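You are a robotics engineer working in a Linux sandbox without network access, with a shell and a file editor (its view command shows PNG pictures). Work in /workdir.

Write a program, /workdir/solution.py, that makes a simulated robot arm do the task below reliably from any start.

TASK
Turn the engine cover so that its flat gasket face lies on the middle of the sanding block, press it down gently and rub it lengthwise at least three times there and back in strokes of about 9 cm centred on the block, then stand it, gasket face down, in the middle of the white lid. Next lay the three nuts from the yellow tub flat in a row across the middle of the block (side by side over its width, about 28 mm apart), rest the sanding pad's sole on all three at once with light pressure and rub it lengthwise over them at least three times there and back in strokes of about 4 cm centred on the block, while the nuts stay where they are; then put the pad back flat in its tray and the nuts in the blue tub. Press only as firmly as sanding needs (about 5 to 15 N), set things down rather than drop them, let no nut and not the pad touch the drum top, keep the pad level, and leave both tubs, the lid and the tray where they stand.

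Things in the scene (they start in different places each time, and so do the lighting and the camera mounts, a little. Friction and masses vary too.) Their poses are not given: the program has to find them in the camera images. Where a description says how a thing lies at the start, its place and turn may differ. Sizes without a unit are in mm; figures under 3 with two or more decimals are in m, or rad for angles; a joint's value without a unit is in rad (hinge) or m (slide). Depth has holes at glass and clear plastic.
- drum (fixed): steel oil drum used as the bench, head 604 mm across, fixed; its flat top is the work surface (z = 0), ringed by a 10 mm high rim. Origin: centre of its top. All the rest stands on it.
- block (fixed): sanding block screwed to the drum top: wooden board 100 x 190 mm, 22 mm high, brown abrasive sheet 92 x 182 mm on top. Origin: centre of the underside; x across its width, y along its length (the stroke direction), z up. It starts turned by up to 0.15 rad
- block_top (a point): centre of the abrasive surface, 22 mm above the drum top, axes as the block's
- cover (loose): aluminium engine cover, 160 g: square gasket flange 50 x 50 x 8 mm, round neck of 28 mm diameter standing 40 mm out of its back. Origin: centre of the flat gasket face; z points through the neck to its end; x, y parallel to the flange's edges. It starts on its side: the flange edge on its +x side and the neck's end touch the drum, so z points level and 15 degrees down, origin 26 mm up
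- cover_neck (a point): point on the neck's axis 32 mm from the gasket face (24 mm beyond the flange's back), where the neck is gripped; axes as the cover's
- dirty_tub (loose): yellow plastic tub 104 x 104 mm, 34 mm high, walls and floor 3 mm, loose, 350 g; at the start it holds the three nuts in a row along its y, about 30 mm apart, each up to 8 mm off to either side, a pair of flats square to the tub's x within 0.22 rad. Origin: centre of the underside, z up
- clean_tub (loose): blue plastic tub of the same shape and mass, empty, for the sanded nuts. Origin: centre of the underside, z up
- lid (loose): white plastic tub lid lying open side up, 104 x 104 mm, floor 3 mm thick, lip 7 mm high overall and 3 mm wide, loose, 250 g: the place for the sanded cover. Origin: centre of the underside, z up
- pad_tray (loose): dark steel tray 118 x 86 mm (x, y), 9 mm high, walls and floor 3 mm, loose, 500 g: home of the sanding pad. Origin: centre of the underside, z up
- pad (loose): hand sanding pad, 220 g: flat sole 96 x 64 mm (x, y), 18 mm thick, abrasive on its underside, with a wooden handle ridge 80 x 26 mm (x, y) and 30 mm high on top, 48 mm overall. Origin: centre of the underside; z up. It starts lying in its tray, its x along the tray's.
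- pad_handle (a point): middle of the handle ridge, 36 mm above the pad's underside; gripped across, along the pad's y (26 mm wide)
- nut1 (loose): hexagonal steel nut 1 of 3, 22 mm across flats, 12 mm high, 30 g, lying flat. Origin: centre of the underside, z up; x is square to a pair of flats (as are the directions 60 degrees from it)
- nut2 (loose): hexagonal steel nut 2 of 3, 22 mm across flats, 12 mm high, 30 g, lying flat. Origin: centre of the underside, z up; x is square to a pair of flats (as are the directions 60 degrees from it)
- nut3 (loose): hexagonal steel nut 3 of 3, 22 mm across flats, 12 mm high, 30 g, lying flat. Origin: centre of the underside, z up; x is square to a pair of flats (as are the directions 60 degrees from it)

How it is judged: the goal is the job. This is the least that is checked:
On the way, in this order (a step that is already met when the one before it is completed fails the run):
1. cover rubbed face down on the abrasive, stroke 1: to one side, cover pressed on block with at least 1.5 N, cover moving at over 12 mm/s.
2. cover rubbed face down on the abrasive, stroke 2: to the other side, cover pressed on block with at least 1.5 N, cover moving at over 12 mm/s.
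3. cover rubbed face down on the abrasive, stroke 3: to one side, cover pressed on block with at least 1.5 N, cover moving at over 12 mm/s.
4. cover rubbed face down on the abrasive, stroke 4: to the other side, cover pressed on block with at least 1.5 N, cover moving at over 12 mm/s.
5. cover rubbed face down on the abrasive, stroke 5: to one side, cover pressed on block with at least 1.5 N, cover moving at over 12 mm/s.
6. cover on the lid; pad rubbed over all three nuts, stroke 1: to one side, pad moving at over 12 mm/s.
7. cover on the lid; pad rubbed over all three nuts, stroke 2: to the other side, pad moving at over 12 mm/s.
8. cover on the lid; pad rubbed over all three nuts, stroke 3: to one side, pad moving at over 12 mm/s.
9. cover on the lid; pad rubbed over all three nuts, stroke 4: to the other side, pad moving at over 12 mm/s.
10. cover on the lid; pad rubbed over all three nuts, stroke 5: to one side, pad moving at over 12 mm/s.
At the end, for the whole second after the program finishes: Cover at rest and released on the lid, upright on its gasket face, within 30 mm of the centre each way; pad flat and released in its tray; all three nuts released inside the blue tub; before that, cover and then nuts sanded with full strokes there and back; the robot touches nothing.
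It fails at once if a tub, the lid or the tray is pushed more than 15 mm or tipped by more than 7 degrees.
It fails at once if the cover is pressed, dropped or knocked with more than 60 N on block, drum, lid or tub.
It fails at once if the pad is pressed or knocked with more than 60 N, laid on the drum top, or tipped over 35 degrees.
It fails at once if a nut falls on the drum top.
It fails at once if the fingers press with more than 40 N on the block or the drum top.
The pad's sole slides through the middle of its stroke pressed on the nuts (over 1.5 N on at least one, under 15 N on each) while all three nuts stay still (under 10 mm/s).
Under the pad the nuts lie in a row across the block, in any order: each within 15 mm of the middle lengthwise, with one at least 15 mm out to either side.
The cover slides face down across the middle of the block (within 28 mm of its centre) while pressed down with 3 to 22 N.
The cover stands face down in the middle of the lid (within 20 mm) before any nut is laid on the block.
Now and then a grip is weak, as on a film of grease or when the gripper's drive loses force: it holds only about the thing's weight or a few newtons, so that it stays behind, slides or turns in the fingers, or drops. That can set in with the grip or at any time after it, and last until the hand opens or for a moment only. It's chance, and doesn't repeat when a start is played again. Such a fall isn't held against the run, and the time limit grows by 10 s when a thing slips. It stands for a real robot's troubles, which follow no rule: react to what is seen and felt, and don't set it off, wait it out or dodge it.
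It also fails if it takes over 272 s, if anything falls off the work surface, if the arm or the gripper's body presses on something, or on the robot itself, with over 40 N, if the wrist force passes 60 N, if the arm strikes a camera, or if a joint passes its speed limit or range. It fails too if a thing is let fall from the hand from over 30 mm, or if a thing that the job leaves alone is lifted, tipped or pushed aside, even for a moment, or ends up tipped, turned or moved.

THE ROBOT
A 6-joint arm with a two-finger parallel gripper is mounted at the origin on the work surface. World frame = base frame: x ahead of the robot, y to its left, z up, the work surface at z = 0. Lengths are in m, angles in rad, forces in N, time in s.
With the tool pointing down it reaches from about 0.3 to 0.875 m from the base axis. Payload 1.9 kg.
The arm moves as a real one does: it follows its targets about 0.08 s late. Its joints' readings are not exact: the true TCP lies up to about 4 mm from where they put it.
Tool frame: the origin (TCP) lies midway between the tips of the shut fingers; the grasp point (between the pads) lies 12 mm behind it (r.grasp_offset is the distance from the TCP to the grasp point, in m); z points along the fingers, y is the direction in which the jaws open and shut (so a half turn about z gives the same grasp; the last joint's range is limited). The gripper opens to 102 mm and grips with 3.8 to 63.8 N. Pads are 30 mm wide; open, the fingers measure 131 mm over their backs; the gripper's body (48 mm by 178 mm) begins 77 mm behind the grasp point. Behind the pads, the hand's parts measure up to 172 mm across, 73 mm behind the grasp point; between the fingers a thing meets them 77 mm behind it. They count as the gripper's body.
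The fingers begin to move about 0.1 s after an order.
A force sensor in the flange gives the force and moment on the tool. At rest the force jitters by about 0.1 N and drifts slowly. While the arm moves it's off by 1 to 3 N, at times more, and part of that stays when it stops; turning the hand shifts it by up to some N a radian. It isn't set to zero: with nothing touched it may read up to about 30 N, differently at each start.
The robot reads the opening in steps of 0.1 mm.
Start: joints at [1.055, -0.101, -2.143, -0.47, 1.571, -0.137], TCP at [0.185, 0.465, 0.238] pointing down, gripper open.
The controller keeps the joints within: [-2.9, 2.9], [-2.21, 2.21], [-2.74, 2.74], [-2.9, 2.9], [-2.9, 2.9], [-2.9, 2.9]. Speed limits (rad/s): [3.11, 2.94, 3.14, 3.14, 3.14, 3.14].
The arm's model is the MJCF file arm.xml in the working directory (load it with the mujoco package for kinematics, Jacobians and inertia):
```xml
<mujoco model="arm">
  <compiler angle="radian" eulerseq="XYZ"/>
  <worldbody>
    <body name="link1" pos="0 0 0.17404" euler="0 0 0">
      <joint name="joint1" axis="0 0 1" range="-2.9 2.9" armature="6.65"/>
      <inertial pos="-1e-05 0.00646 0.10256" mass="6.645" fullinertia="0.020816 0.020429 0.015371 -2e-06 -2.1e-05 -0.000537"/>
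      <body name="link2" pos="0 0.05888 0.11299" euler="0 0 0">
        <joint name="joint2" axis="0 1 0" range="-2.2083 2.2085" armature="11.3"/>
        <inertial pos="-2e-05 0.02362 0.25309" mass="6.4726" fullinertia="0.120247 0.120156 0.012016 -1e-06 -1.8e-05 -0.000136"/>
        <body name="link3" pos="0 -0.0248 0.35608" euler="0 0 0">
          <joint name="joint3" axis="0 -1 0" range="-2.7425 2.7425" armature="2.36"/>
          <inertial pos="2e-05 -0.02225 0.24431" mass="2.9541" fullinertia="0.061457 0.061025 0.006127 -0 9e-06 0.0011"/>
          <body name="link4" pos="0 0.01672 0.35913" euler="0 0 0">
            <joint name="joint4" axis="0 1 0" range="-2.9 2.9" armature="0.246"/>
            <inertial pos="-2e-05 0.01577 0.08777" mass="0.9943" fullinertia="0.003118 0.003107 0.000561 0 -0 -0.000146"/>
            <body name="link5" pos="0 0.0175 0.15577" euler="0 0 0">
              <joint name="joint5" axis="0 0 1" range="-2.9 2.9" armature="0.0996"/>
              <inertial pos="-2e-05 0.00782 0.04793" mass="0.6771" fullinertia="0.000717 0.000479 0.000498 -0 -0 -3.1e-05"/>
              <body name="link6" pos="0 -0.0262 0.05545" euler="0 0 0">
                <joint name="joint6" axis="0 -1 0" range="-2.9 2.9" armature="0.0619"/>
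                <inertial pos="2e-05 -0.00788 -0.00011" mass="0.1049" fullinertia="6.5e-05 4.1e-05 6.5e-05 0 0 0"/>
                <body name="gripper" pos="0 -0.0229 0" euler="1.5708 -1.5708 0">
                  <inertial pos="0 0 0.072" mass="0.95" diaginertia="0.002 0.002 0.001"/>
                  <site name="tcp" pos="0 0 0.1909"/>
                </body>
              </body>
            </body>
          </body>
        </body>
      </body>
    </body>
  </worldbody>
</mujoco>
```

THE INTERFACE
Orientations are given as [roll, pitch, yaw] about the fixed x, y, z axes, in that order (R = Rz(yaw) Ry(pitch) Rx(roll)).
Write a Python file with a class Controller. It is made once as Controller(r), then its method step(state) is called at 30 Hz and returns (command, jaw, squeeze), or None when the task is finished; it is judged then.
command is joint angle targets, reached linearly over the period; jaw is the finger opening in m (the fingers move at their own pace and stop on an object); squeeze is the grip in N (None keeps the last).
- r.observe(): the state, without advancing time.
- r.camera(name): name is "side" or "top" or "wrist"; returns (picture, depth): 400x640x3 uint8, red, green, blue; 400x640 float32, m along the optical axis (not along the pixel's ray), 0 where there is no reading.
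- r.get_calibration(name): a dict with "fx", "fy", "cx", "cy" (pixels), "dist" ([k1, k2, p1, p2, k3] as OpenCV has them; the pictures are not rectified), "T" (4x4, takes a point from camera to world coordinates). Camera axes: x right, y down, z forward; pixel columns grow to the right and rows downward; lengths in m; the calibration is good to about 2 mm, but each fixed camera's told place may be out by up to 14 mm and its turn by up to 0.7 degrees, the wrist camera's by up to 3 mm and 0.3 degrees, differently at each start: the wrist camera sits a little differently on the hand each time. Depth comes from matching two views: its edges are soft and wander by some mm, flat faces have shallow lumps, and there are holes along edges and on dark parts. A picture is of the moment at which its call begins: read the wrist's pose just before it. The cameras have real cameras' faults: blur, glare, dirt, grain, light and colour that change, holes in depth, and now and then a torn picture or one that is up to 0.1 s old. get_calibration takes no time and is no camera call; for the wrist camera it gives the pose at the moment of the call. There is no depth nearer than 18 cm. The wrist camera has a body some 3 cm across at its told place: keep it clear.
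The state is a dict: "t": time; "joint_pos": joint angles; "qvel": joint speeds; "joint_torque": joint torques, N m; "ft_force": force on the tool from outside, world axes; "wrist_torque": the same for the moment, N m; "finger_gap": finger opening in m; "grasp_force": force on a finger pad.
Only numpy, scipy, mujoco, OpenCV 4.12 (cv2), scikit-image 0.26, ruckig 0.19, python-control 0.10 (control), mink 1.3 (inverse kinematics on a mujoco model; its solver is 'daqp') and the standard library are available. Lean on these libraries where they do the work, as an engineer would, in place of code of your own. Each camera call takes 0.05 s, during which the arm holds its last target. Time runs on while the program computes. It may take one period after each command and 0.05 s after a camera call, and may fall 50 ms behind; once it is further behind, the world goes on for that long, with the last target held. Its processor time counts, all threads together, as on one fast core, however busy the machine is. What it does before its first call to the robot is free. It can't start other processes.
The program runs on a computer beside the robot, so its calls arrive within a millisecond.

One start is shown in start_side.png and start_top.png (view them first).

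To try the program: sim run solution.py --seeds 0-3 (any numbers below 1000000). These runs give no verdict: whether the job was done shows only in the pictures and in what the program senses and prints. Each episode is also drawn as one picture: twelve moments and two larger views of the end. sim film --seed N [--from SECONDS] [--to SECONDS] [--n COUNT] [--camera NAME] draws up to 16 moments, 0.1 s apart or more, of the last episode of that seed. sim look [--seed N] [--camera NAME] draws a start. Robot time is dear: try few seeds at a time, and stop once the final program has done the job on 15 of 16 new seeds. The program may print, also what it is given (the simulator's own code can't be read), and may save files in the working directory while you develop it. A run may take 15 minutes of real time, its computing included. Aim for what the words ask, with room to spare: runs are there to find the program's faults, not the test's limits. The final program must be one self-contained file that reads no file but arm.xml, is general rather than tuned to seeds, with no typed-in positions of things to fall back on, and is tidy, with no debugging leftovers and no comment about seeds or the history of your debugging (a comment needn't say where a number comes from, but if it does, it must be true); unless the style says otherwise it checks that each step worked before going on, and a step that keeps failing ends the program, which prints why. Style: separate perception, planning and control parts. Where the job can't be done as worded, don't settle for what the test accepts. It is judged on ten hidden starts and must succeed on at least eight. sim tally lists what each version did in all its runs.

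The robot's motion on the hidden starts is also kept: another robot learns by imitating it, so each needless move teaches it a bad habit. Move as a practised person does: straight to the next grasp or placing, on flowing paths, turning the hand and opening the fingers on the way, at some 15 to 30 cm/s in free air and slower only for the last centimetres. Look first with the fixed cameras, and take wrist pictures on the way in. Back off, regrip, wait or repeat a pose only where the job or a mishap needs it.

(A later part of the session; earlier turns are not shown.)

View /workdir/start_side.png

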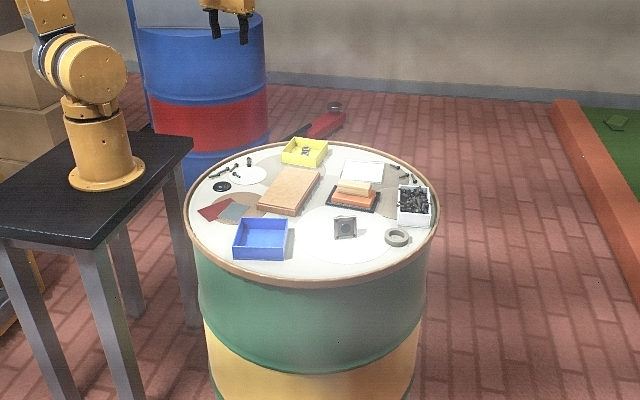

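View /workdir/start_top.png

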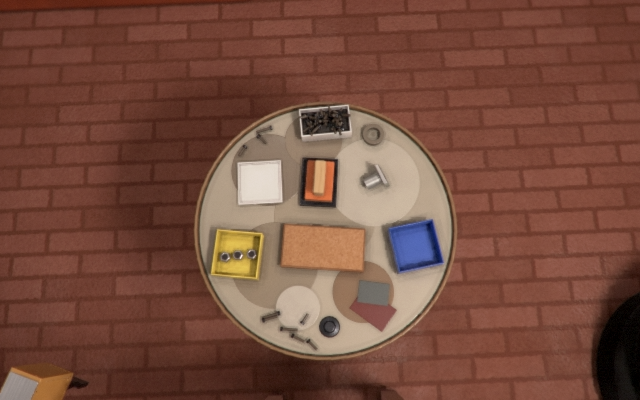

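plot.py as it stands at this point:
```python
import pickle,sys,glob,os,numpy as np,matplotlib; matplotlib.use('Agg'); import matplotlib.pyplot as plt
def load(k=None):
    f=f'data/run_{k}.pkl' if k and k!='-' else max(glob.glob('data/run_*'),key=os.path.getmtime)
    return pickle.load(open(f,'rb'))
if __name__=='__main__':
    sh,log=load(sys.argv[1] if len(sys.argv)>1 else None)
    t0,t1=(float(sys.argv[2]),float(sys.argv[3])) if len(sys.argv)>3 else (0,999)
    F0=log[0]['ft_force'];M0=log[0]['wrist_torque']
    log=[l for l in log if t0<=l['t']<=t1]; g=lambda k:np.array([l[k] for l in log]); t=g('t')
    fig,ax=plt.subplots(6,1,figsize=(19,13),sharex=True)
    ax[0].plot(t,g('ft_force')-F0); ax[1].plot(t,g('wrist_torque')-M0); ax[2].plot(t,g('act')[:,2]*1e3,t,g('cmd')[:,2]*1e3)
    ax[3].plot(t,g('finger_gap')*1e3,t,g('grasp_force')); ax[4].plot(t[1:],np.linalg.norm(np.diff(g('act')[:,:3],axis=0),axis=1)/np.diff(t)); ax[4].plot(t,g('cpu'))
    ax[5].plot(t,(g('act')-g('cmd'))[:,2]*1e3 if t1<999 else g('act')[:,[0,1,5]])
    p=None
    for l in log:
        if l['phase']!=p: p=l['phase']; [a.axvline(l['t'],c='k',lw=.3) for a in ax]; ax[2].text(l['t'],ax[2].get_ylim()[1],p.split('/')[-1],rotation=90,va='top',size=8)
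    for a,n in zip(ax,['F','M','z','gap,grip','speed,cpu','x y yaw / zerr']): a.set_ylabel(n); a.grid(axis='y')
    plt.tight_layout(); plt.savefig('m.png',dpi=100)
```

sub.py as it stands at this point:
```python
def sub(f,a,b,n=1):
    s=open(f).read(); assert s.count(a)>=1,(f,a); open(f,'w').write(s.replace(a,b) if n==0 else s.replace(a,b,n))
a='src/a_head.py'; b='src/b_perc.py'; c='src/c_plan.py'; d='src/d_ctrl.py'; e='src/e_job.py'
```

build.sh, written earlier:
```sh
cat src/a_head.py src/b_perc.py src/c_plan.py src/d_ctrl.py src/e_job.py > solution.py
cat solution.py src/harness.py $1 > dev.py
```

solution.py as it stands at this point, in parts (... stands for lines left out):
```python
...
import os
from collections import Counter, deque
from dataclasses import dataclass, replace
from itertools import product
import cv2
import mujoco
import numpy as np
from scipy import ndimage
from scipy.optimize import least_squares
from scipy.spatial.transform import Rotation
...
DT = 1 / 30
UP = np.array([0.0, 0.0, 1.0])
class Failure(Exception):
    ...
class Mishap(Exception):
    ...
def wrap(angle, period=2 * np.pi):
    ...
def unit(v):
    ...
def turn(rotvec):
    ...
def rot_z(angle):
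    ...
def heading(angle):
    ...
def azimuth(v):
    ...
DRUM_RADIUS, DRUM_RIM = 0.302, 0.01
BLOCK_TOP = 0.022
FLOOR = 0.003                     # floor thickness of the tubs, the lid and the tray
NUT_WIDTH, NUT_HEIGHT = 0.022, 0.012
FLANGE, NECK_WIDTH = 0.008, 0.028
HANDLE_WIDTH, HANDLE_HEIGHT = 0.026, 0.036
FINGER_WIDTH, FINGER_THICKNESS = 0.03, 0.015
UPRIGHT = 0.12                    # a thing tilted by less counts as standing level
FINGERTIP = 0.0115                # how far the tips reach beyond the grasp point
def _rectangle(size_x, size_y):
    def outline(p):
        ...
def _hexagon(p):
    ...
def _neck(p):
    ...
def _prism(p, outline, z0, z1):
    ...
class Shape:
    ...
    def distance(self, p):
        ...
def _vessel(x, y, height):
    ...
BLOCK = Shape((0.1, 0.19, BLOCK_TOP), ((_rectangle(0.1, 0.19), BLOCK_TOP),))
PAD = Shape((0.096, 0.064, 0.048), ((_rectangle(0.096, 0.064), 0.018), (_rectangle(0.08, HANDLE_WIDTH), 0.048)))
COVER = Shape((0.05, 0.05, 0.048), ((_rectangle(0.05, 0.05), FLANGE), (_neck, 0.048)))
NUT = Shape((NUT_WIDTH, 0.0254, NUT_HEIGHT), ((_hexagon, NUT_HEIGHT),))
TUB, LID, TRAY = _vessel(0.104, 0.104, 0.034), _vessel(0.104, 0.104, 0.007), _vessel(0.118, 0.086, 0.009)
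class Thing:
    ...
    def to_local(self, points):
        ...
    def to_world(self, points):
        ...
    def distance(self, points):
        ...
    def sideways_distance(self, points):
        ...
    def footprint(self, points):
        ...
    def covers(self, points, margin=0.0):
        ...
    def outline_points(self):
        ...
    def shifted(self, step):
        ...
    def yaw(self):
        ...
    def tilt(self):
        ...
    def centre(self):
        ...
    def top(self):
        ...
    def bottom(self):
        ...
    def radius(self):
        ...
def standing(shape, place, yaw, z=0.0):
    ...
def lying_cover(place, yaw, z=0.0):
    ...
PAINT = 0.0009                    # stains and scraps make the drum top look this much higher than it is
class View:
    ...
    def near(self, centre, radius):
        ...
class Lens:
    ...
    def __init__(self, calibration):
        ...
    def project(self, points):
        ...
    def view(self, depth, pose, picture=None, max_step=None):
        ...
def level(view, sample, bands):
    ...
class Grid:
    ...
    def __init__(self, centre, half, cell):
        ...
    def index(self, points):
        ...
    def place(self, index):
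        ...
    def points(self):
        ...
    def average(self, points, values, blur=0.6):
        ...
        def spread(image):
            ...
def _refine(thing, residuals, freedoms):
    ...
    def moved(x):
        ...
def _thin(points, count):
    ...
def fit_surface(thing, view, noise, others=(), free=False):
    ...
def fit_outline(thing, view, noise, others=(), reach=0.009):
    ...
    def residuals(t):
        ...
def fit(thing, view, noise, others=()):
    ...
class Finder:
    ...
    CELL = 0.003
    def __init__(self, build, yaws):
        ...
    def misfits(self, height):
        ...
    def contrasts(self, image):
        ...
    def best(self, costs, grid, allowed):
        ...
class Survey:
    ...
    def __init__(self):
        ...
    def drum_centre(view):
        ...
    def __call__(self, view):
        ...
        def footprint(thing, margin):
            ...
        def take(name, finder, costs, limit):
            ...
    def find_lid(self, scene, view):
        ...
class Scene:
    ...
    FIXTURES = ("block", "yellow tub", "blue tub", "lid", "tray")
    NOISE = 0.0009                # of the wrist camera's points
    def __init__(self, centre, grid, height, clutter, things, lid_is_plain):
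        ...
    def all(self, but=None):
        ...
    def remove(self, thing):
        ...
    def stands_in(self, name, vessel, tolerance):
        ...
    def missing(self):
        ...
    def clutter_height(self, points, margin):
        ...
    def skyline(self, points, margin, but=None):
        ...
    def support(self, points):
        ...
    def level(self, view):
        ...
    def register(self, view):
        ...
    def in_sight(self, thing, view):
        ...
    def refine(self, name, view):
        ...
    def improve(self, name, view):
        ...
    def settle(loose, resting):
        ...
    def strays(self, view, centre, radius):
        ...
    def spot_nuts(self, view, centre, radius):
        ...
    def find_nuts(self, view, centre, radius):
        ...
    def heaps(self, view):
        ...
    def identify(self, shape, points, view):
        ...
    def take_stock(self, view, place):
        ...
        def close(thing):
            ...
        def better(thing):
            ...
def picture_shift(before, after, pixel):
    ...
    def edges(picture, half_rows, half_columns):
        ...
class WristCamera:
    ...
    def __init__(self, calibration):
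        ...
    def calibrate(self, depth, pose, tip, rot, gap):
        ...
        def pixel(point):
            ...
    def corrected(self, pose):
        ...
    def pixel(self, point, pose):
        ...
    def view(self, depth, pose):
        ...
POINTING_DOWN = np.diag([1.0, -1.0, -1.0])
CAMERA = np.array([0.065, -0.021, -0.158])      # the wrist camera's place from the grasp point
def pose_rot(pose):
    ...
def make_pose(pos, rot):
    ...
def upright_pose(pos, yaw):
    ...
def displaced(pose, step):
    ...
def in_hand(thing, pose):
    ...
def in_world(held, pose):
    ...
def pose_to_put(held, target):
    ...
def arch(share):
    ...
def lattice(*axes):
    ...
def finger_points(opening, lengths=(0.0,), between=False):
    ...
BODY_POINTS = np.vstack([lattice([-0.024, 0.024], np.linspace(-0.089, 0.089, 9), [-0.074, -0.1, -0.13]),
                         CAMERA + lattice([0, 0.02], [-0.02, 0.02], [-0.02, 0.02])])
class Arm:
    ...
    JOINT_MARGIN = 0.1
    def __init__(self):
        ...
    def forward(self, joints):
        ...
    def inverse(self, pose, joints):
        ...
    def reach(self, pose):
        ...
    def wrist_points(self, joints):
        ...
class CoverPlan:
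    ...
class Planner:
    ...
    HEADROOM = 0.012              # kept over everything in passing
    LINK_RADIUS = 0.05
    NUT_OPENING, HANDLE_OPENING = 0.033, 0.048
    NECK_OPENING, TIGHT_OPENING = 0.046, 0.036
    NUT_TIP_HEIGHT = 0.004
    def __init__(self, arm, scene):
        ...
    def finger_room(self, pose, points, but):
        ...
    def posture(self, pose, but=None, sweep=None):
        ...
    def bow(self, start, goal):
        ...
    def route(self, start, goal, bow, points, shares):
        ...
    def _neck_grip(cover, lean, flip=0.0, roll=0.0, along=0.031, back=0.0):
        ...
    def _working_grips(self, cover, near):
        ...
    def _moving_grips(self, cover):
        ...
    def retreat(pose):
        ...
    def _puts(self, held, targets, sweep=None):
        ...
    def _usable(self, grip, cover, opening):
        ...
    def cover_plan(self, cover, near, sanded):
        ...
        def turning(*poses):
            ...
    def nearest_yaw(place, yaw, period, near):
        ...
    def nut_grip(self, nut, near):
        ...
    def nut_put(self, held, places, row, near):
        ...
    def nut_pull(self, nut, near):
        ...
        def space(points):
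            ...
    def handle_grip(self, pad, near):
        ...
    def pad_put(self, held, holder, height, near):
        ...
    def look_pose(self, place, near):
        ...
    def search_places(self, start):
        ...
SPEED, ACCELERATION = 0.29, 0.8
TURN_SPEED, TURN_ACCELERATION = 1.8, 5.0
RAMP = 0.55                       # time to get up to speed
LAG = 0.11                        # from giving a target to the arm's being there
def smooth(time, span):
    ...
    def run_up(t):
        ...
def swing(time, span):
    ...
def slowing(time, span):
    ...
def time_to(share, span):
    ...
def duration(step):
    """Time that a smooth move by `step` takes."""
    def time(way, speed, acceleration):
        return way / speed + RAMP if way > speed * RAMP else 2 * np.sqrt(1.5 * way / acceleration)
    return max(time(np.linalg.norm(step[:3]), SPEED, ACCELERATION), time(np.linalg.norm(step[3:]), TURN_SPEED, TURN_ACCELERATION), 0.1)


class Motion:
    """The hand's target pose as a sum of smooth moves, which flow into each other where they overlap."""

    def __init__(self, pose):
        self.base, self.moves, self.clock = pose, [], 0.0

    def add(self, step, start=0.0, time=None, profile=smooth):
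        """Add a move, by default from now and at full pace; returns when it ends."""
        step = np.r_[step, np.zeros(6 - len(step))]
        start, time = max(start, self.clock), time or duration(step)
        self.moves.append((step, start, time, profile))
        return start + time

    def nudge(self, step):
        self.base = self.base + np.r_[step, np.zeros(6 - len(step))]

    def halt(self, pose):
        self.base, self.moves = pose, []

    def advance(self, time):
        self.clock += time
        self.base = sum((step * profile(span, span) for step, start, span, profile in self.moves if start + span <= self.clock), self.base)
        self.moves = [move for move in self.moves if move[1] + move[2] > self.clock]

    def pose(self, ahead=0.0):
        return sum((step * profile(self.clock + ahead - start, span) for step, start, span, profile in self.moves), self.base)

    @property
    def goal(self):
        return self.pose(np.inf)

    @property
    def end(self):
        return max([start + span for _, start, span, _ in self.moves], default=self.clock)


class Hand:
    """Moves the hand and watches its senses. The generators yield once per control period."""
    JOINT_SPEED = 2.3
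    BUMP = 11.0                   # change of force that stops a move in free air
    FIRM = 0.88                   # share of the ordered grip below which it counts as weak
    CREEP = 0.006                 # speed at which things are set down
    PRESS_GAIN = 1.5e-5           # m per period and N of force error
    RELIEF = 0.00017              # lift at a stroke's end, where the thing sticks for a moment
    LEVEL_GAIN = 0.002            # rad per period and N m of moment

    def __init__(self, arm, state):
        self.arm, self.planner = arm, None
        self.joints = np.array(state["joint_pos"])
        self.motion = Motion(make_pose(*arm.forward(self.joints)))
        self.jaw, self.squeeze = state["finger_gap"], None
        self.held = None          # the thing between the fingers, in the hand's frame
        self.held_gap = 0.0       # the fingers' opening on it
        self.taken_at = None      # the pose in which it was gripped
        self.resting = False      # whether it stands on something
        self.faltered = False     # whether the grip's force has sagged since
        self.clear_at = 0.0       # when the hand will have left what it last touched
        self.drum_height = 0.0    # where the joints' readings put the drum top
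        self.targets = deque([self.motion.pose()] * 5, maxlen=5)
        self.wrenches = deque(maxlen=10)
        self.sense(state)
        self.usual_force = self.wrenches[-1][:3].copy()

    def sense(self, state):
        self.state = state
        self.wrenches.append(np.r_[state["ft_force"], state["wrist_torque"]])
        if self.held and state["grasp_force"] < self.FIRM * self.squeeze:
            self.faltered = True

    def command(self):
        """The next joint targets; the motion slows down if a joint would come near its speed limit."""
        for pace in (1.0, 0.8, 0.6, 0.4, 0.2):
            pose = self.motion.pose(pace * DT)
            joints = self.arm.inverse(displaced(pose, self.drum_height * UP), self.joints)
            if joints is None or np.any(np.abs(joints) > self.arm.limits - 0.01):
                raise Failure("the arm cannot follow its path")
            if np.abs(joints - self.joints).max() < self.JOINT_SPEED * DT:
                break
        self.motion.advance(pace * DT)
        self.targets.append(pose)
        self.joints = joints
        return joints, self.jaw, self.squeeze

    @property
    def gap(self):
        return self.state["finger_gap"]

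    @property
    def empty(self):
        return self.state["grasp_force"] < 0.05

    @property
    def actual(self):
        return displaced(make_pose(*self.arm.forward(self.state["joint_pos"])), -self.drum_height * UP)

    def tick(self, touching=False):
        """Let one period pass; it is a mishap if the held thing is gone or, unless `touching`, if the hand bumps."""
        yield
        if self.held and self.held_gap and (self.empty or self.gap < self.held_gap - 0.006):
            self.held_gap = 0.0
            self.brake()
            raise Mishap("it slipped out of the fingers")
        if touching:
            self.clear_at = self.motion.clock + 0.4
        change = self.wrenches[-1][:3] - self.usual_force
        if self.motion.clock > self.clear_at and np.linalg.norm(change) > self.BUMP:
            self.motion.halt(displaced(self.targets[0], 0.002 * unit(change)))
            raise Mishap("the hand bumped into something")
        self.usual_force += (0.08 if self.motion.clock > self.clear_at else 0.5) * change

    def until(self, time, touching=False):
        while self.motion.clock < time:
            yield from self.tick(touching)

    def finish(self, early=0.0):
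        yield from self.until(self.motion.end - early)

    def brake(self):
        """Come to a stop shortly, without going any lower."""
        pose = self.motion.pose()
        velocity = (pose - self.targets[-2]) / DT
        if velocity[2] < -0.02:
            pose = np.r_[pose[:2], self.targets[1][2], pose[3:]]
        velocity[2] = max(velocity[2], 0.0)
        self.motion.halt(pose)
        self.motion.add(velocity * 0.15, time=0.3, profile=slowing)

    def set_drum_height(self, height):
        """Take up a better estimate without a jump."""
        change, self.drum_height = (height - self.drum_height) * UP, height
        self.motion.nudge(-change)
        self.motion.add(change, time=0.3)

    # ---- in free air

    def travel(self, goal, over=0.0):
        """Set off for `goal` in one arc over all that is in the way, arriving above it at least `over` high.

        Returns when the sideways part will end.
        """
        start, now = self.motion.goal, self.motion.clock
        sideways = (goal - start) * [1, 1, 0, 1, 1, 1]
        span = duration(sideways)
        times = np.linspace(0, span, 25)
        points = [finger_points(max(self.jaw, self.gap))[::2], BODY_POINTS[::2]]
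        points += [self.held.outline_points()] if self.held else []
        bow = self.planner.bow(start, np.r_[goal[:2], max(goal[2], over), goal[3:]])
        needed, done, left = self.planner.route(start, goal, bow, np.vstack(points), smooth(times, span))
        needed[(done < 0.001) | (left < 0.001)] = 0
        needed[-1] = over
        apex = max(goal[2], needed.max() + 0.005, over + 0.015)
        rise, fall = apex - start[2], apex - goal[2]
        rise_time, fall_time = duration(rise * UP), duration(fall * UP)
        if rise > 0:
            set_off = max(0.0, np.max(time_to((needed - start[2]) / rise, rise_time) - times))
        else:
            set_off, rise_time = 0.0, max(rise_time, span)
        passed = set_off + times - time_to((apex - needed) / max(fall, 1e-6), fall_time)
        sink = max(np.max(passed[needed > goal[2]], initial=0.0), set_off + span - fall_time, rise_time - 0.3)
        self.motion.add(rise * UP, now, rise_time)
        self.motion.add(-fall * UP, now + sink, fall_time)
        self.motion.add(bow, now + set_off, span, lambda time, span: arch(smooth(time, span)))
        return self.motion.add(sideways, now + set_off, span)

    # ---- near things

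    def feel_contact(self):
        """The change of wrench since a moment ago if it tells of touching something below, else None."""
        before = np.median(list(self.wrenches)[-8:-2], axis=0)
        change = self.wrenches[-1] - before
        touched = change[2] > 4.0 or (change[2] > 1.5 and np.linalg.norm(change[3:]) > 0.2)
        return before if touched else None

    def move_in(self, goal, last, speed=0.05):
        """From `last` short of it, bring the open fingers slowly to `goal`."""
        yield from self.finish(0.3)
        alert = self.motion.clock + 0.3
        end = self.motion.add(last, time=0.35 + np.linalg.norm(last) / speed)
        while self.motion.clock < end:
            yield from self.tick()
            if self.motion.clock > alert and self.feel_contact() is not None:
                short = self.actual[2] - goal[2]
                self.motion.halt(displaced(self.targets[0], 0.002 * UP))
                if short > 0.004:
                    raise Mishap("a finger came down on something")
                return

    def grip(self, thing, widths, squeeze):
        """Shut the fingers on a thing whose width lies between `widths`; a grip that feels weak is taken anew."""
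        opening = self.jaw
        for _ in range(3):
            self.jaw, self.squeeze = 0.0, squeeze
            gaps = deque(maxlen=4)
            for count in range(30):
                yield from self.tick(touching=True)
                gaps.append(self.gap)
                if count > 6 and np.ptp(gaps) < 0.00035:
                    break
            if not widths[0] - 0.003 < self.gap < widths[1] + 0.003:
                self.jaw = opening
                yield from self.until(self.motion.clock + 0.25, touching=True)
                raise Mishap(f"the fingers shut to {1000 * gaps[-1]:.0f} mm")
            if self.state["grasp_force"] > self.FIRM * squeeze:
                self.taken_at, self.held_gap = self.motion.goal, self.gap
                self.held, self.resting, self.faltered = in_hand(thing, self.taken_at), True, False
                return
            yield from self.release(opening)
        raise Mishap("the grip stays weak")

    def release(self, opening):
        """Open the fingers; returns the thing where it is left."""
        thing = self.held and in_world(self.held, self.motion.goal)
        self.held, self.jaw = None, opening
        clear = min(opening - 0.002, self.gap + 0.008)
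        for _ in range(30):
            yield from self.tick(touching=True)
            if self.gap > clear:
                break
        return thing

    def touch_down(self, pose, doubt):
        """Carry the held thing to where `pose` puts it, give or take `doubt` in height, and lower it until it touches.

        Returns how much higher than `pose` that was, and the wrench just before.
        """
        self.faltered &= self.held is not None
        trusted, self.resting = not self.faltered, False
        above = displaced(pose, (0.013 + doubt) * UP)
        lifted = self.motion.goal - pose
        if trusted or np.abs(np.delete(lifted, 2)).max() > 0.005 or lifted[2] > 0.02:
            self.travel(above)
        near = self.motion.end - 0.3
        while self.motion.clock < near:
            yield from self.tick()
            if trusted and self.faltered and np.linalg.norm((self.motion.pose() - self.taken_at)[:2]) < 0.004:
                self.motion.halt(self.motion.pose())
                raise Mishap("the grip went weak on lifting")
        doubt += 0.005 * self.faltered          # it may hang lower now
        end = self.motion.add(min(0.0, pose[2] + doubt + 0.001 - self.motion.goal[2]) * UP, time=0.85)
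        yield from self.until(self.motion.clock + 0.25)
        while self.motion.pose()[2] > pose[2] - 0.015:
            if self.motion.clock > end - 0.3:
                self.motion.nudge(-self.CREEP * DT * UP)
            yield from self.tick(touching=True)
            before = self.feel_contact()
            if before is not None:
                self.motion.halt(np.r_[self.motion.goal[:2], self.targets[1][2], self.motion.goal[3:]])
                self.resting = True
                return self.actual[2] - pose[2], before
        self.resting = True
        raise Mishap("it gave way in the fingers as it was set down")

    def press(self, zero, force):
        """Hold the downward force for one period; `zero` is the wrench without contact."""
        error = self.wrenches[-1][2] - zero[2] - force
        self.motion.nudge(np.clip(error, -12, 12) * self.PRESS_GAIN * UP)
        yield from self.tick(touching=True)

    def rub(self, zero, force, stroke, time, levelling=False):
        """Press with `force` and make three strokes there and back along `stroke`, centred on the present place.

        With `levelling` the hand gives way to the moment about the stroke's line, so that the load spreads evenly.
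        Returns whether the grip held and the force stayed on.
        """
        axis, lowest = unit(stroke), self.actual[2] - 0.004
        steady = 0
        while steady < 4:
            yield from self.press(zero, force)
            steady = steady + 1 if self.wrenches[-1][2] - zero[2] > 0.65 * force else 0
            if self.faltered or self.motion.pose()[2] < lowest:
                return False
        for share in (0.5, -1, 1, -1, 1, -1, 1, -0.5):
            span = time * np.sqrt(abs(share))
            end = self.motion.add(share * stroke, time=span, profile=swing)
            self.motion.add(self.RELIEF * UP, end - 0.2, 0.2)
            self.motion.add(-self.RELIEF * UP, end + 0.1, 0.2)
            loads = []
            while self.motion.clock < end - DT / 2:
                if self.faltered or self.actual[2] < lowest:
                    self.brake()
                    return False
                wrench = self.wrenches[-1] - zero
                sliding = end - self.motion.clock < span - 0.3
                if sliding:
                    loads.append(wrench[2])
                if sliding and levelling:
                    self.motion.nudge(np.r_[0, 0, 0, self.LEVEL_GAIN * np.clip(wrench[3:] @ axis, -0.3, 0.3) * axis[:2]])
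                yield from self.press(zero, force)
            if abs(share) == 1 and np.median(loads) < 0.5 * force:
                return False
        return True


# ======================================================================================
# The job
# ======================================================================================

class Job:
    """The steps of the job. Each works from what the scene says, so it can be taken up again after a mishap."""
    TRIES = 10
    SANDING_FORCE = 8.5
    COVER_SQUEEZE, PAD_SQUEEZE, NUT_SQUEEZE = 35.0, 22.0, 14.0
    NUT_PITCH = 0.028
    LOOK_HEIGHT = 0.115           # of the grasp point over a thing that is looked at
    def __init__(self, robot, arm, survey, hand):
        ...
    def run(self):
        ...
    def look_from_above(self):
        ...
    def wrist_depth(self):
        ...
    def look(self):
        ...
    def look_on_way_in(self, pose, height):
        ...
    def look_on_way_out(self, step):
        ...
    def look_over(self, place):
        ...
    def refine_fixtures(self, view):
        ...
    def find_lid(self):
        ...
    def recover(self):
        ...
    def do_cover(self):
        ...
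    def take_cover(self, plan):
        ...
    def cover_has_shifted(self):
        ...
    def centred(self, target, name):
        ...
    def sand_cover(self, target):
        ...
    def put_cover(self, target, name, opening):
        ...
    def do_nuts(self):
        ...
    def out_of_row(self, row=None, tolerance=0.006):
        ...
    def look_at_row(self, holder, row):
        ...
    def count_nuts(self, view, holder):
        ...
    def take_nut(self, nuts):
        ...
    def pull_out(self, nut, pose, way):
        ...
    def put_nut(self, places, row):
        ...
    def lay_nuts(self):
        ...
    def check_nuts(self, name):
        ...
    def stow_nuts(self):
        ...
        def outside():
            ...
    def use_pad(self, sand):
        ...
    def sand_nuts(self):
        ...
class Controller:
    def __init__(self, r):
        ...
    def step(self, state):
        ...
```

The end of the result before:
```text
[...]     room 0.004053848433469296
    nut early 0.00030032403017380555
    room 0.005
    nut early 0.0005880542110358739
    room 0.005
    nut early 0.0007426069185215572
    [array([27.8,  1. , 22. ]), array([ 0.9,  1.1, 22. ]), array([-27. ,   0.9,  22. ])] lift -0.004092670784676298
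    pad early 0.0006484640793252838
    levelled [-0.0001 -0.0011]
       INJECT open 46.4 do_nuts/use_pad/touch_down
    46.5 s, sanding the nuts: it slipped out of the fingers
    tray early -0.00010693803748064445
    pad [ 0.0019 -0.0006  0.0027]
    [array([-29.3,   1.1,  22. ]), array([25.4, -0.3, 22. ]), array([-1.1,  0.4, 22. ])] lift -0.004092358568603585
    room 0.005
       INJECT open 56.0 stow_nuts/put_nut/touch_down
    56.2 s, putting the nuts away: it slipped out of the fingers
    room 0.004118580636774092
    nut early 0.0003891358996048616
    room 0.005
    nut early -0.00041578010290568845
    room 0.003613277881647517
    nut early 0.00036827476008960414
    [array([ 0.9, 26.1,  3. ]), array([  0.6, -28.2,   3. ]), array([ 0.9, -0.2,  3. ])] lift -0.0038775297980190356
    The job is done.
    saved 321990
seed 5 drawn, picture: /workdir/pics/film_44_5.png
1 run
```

```bash
cd /workdir && python plot.py 321990 0 48
```

View /workdir/m.png

View /workdir/pics/film_44_5.png

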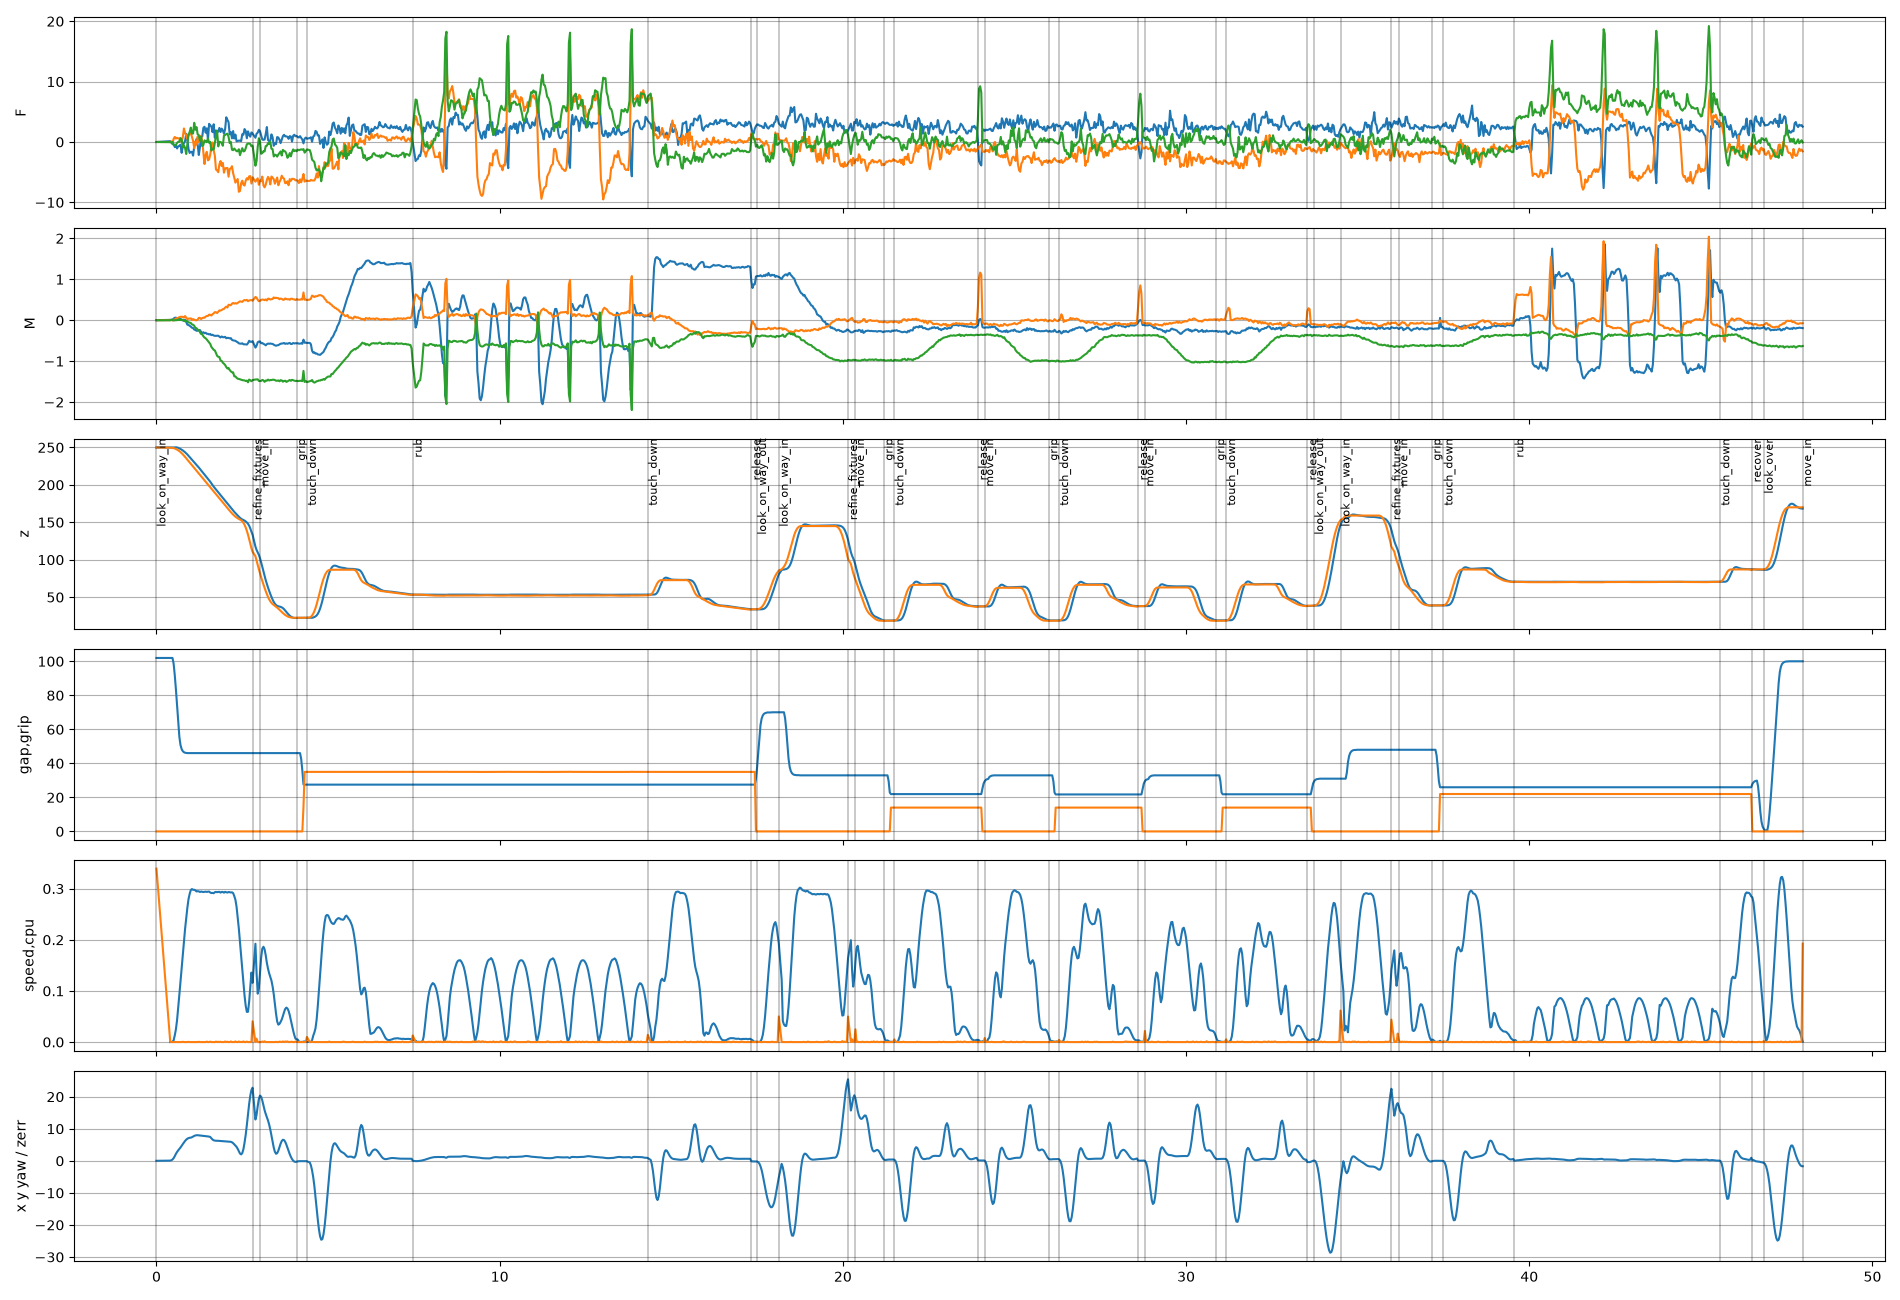

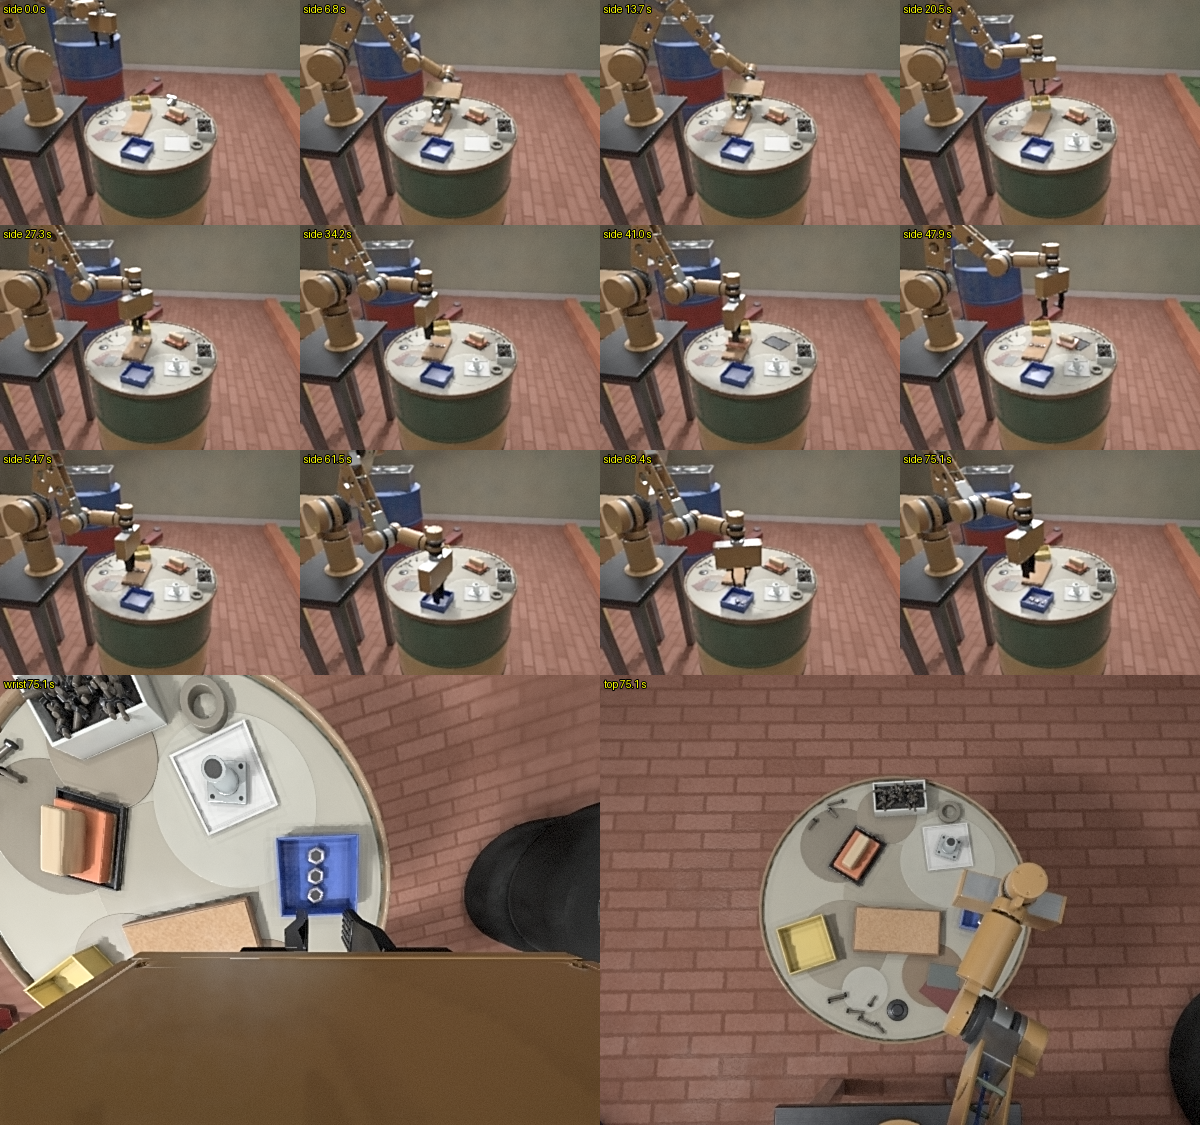

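```bash
cd /workdir && cat > p2.py <<'E'
from plot import *
from solution import Arm
sh,log=load(sys.argv[1]); wins=[(float(a),float(b)) for a,b in zip(sys.argv[2::2],sys.argv[3::2])]
fig,ax=plt.subplots(5,len(wins),figsize=(19,13),squeeze=False)
for j,(t0,t1) in enumerate(wins):
    L=[l for l in log if t0<=l['t']<=t1]; g=lambda k:np.array([l[k] for l in L]); t=g('t')
    ax[0,j].plot(t,g('ft_force')-log[0]['ft_force'],'.-'); ax[1,j].plot(t,(g('act')-g('act')[0])[:,[0,2]]*1e3,'.-',t,(g('cmd')-g('cmd')[0])[:,[0,2]]*1e3,'--')
    ax[2,j].plot(t,g('qvel'),'.-'); ax[2,j].legend('123456'); ax[2,j].set_ylim(-.06,.06); ax[3,j].plot(t,g('joint_torque')-g('joint_torque').mean(0)); ax[4,j].plot(t,g('act')[:,1],t,g('cmd')[:,1])
for a in ax.flat: a.grid()
plt.tight_layout(); plt.savefig('m.png',dpi=90)
E
python p2.py 321990 9 12.5 41 44.2
```

View /workdir/m.png

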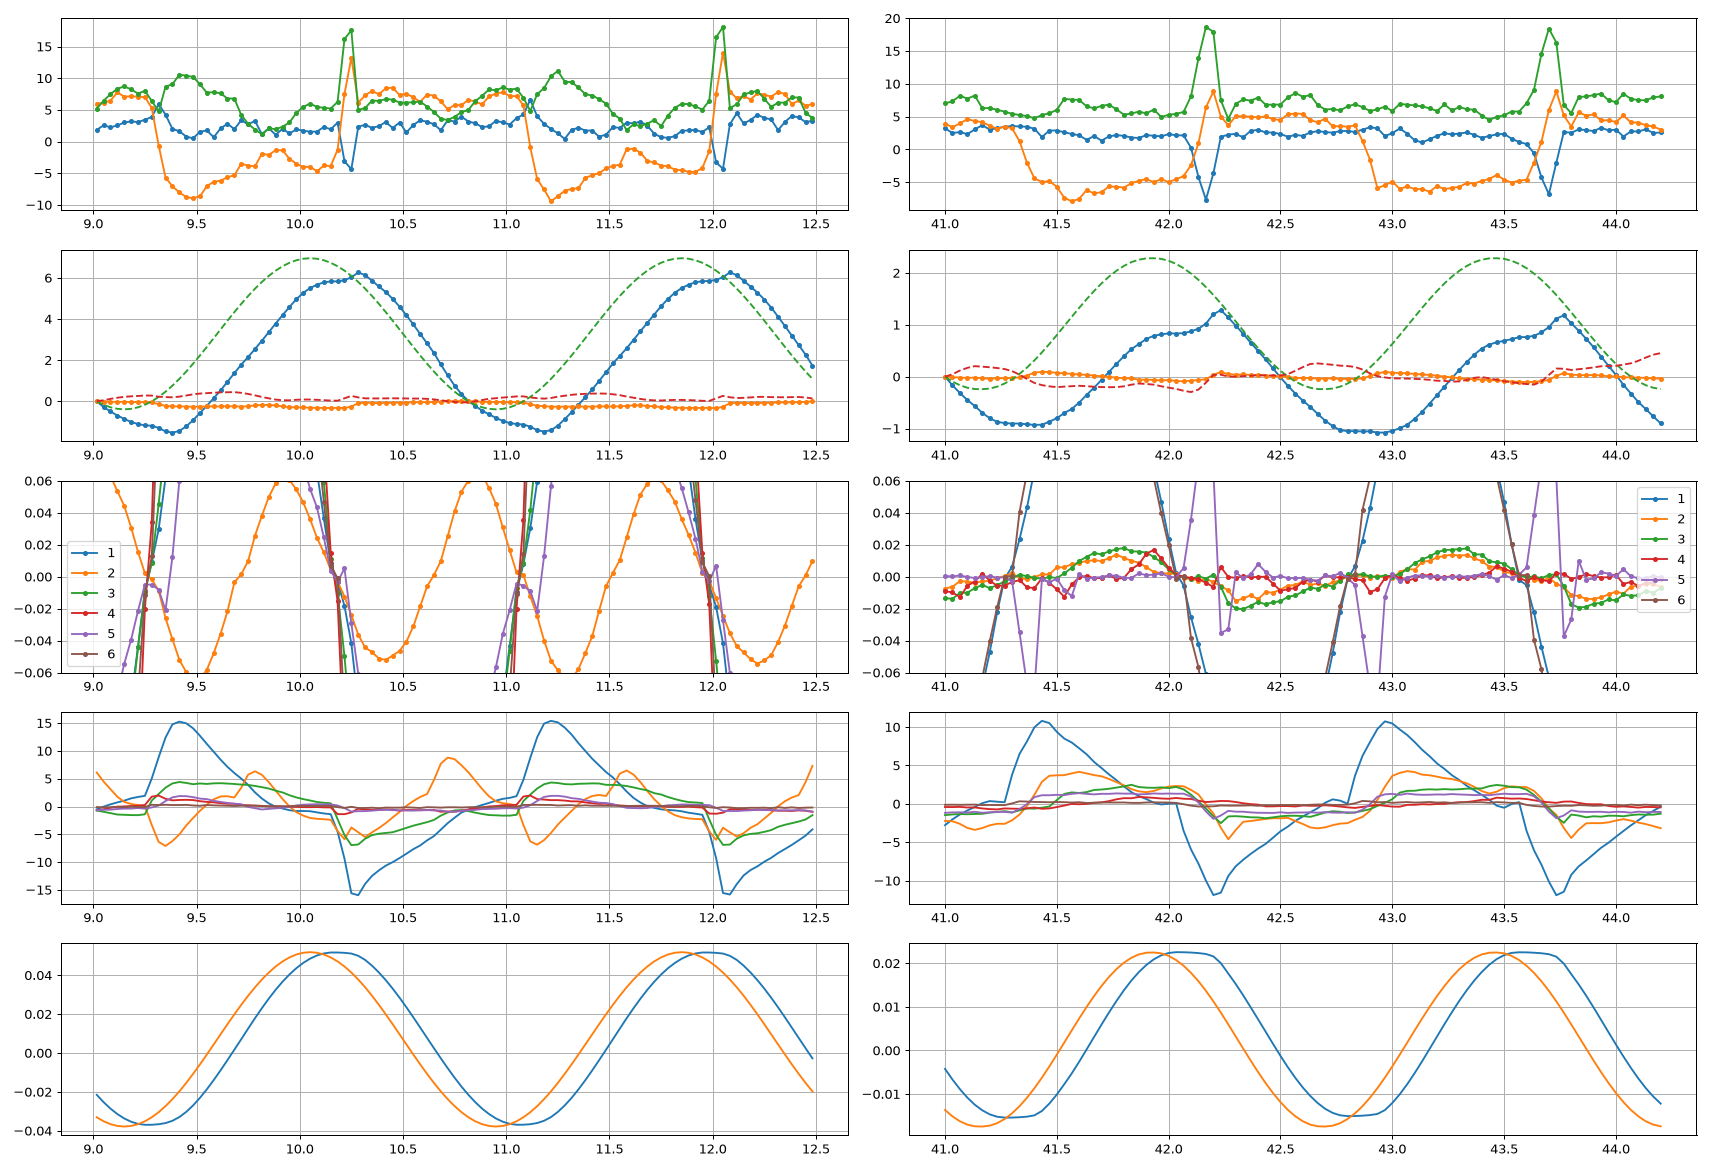

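```bash
cd /workdir && cat > t16.py <<'E'
import pickle,glob,numpy as np
from scipy.signal import lfilter
np.set_printoptions(precision=1,suppress=True,linewidth=170)
for f in sorted(glob.glob('data/run_*')):
  sh,log=pickle.load(open(f,'rb'))
  for name in ('sand_cover/rub','sand_nuts/rub'):
    idx=[i for i,l in enumerate(log) if l['phase'].endswith(name)]
    if not idx: continue
    seg=max(np.split(idx,np.flatnonzero(np.diff(idx)>1)+1),key=len)
    if len(seg)<150: continue
    z0=np.median([log[i]['ft_force'][2] for i in range(seg[0]-8,seg[0]-2)])
    F=np.array([log[i]['ft_force'][2] for i in seg])-z0; u=np.array([log[i]['cmd'][2] for i in seg])*1e3; u-=u[0]
    lag=lambda u: lfilter([0,0,.2,.35,.3,.15],[1],u)
    res=[]
    for k in (12,22):
      d=F+k*lag(u)
      for g in (.006,.01,.015):
        v=np.zeros(len(F)); Fs=np.zeros(len(F))
        for i in range(len(F)):
            Fs[i]=d[i]-k*lag(v)[i]; v[i]=(v[i-1] if i else 0)+g*np.clip(Fs[i]-8.5,-4,4)
        res.append(np.percentile(Fs[25:],[3,90]))
    print(f[9:15],name[5:10],np.percentile(F[25:],[3,50,90,100]),*res)
E
python t16.py
```

```text
302668 cover [ 5.6  8.4 11.  16.1] [ 3.5 11.2] [ 4.8 10.8] [ 5.4 10.7] [ 1.5 11.8] [ 3.4 10.9] [ 4.6 10.7]
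310579 cover [ 3.2  8.7 11.8 21.7] [ 2.4 14. ] [ 3.  13.4] [ 3.7 12.1] [-2.4 16.9] [-0.4 14.8] [ 0.7 12.6]
310579 nuts/ [ 6.6  8.5 10.8 21.8] [ 6.  11.4] [ 5.7 11.1] [ 5.7 10.8] [ 3.8 12.4] [ 3.7 11.4] [ 4.5 10.7]
314636 cover [ 5.7  8.3 10.7 14. ] [ 1.3 11. ] [ 3.9 10.7] [ 4.7 10.2] [-0.6 12.1] [ 2.7 11.2] [ 3.4 10.8]
314636 nuts/ [ 6.   8.   9.7 23.7] [ 2.5 11.5] [ 4.7 11.4] [ 5.2 11.2] [-1.  13.3] [ 3.6 12.3] [ 4.  11.7]
321990 cover [ 4.3  8.4 11.2 20.7] [-0.2 11.4] [ 3.5 12. ] [ 4.2 11.9] [-5.8 12.3] [ 3.1 12.6] [ 4.6 11.9]
321990 nuts/ [ 6.1  8.  10.2 20.7] [ 5.3 11.5] [ 5.9 11.3] [ 6.1 11. ] [ 3.7 12.8] [ 4.2 11.9] [ 4.3 11.2]
326203 cover [ 4.4  8.4  9.9 17.2] [ 3.4 11. ] [ 4.9 10.9] [ 5.5 10.5] [ 1.1 12.4] [ 3.2 11.7] [ 4.1 11.2]
326203 nuts/ [ 6.2  8.3 10.7 18.8] [ 5.3 11.5] [ 4.8 11.3] [ 4.8 10.9] [ 3.2 12.7] [ 3.  11.6] [ 4.  11.1]
326325 cover [ 3.4  8.3 10.4 18.9] [ 4.1 11.6] [ 4.3 11.2] [ 4.6 10.8] [ 1.4 13.4] [ 3.2 12. ] [ 3.8 11.1]
326325 nuts/ [ 6.   7.9  9.6 22. ] [ 4.3 11.1] [ 5. 11.] [ 5.3 10.5] [ 3.  12.6] [ 3.2 11.5] [ 4.  10.9]
338424 cover [ 6.   8.1 13.1 15. ] [ 0.3 12.3] [ 4.9 12.7] [ 5.7 12.4] [-6.1 14.1] [ 3.3 13.2] [ 5.6 12.1]
338424 nuts/ [ 6.7  9.2 11.8 21. ] [ 4.9 11.9] [ 5.9 12. ] [ 6.3 12. ] [ 2.4 13.7] [ 5.8 12.9] [ 6.2 12.1]
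345619 cover [ 5.8  8.3 11.2 12.8] [ 5.3 10.3] [ 6.  10.2] [ 6.3 10. ] [ 5.6 10.5] [ 5.8 10.1] [ 5.6 10.2]
345619 nuts/ [ 4.8  8.5 11.8 24. ] [ 4.3 12.7] [ 3.8 12.1] [ 4.1 11.6] [ 2.7 14.6] [ 3.5 12.6] [ 4.4 11.6]
```

```bash
cd /workdir && python - <<'E'
from sub import *
sub(d,'''    RELIEF = 0.00017              # lift at a stroke's end, where the thing sticks for a moment
''','''    EASING = 4.0                  # force taken off at a stroke's end, where the thing sticks and the load peaks
    STIFFNESS = 2e4               # of the arm in pressing down, N per m
''')
sub(d,'''        for share in (0.5, -1, 1, -1, 1, -1, 1, -0.5):
            span = time * np.sqrt(abs(share))
            end = self.motion.add(share * stroke, time=span, profile=swing)
            self.motion.add(self.RELIEF * UP, end - 0.2, 0.2)
            self.motion.add(-self.RELIEF * UP, end + 0.1, 0.2)
            loads = []
''','''        ramps = []
        for share in (0.5, -1, 1, -1, 1, -1, 1, -0.5):
            span = time * np.sqrt(abs(share))
            end = self.motion.add(share * stroke, time=span, profile=swing)
            for start, change in ((end - 0.2, -self.EASING), (end + 0.1, self.EASING)):
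                self.motion.add(-change / self.STIFFNESS * UP, start, 0.2)
                ramps.append((start + LAG, change))
            loads = []
''')
sub(d,'''                yield from self.press(zero, force)
            if abs(share) == 1''','''                eased = sum(change * smooth(self.motion.clock - start, 0.2) for start, change in ramps)
                yield from self.press(zero, force + eased)
            if abs(share) == 1''')
sub(e,"SANDING_FORCE = 8.5","SANDING_FORCE = 9.0")
E
sh build.sh; sim run dev.py --seeds 8,9 2>&1 | tail -80
```

```text
seed 8: ran (73.39 s, 0.23 s of it while the program computed)
  peaks (forces smoothed over 0.04 s; joint_speed as a share of its limit): {'wrist_N': 16.34, 'joint_speed': 0.69}
  printed:
    cover early -0.000856110589309407
    match 0.7722345
    neck [363.87   228.8275] 0
    match 0.7647808
    neck [363.8873 228.8297] 0
    put early -0.0014740614861254858
    on lid True True [ 0.0009 -0.0003  0.003 ] -0.002510129774751826
    [array([ 3.6, 33.4,  3. ]), array([-0.,  4.,  3.]), array([  7.8, -25.7,   3. ])] lift -0.0027159398837877965
    room 0.002661790852484268
    nut early -0.0041308346092259335
    24.4 s, sanding the nuts: the nut did not come down flat
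    room 0.005
    28.4 s, sanding the nuts: the grip went weak on lifting
    room 0.002425714023698785
    nut early 0.0008472878486629407
    room 0.005
    nut early 0.0007156303148123308
    [array([ 0.2,  0.6, 22. ]), array([-27.6,   0.6,  22. ]), array([29.6, -0.1, 22. ])] lift -0.002494384310922939
    pad early 0.0007543451813238761
    levelled [ 0.0001 -0.0012]
    tray early 8.444149269926093e-06
    pad [-0.0002 -0.0011  0.0027]
    [array([-27. ,   0.2,  22. ]), array([30. , -0.9, 22. ]), array([ 0.7,  0.2, 22. ])] lift -0.0024178672047667884
    room 0.005
    nut early 0.00021282990777755917
    room 0.005
    nut early 7.878340070940903e-05
    room 0.005
    nut early 0.0003100592660433346
    [array([ 0.5, 26.5,  3. ]), array([ 0.3, -0.7,  3. ]), array([  0.4, -27.7,   3. ])] lift -0.0025813897813159003
    The job is done.
    saved 343813
seed 9: ran (75.82 s, 0.45 s of it while the program computed)
  peaks (forces smoothed over 0.04 s; joint_speed as a share of its limit): {'wrist_N': 19.82, 'joint_speed': 0.69}
  printed:
    cover early -3.722965429374392e-05
    match 0.3137031
    neck [368.1463 226.6467] 0
    match 0.31881955
    neck [368.1554 226.6547] 0
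    put early -0.0007228717911092683
    on lid True True [0.0008 0.002  0.003 ] -0.001948680967157592
    [array([  2.7, -31.3,   3. ]), array([-2.9, -1.7,  3. ]), array([-6.2, 27. ,  3. ])] lift -0.00247219136833585
    room 0.0012709056849508783
    nut early 0.00013359705059939886
    room 0.004729999628308303
    28.2 s, sanding the nuts: the grip went weak on lifting
    room 0.005
    nut early 0.000514482475120398
    room 0.005
    nut early 0.0008747035682753201
    [array([-27.4,   0.2,  22. ]), array([ 1.2,  0.5, 22. ]), array([27.6,  1.1, 22. ])] lift -0.002012879088115298
    pad early 0.0006855235723061404
    levelled [ 0.     -0.0001]
    tray early -6.266993245698793e-05
    pad [-0.     -0.0002  0.0027]
    [array([-25.3,   0.3,  22. ]), array([ 3.1,  0. , 22. ]), array([29.3,  0.5, 22. ])] lift -0.001930727878852938
    room 0.004842457021500754
    nut early 0.000188953312808951
    room 0.0037318994570459205
    nut early -0.00427007036433788
    67.2 s, putting the nuts away: the nut did not come down flat
    room 0.005
    nut early 0.0005291081344202253
    [array([ 0.7, 26.5,  3. ]), array([ 0.3, -0.1,  3. ]), array([  0.6, -26.8,   3. ])] lift -0.0019124796896082177
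    The job is done.
    saved 327467
seed 8 drawn, picture: /workdir/pics/film_46_8.png
seed 9 drawn, picture: /workdir/pics/film_46_9.png
2 run
```

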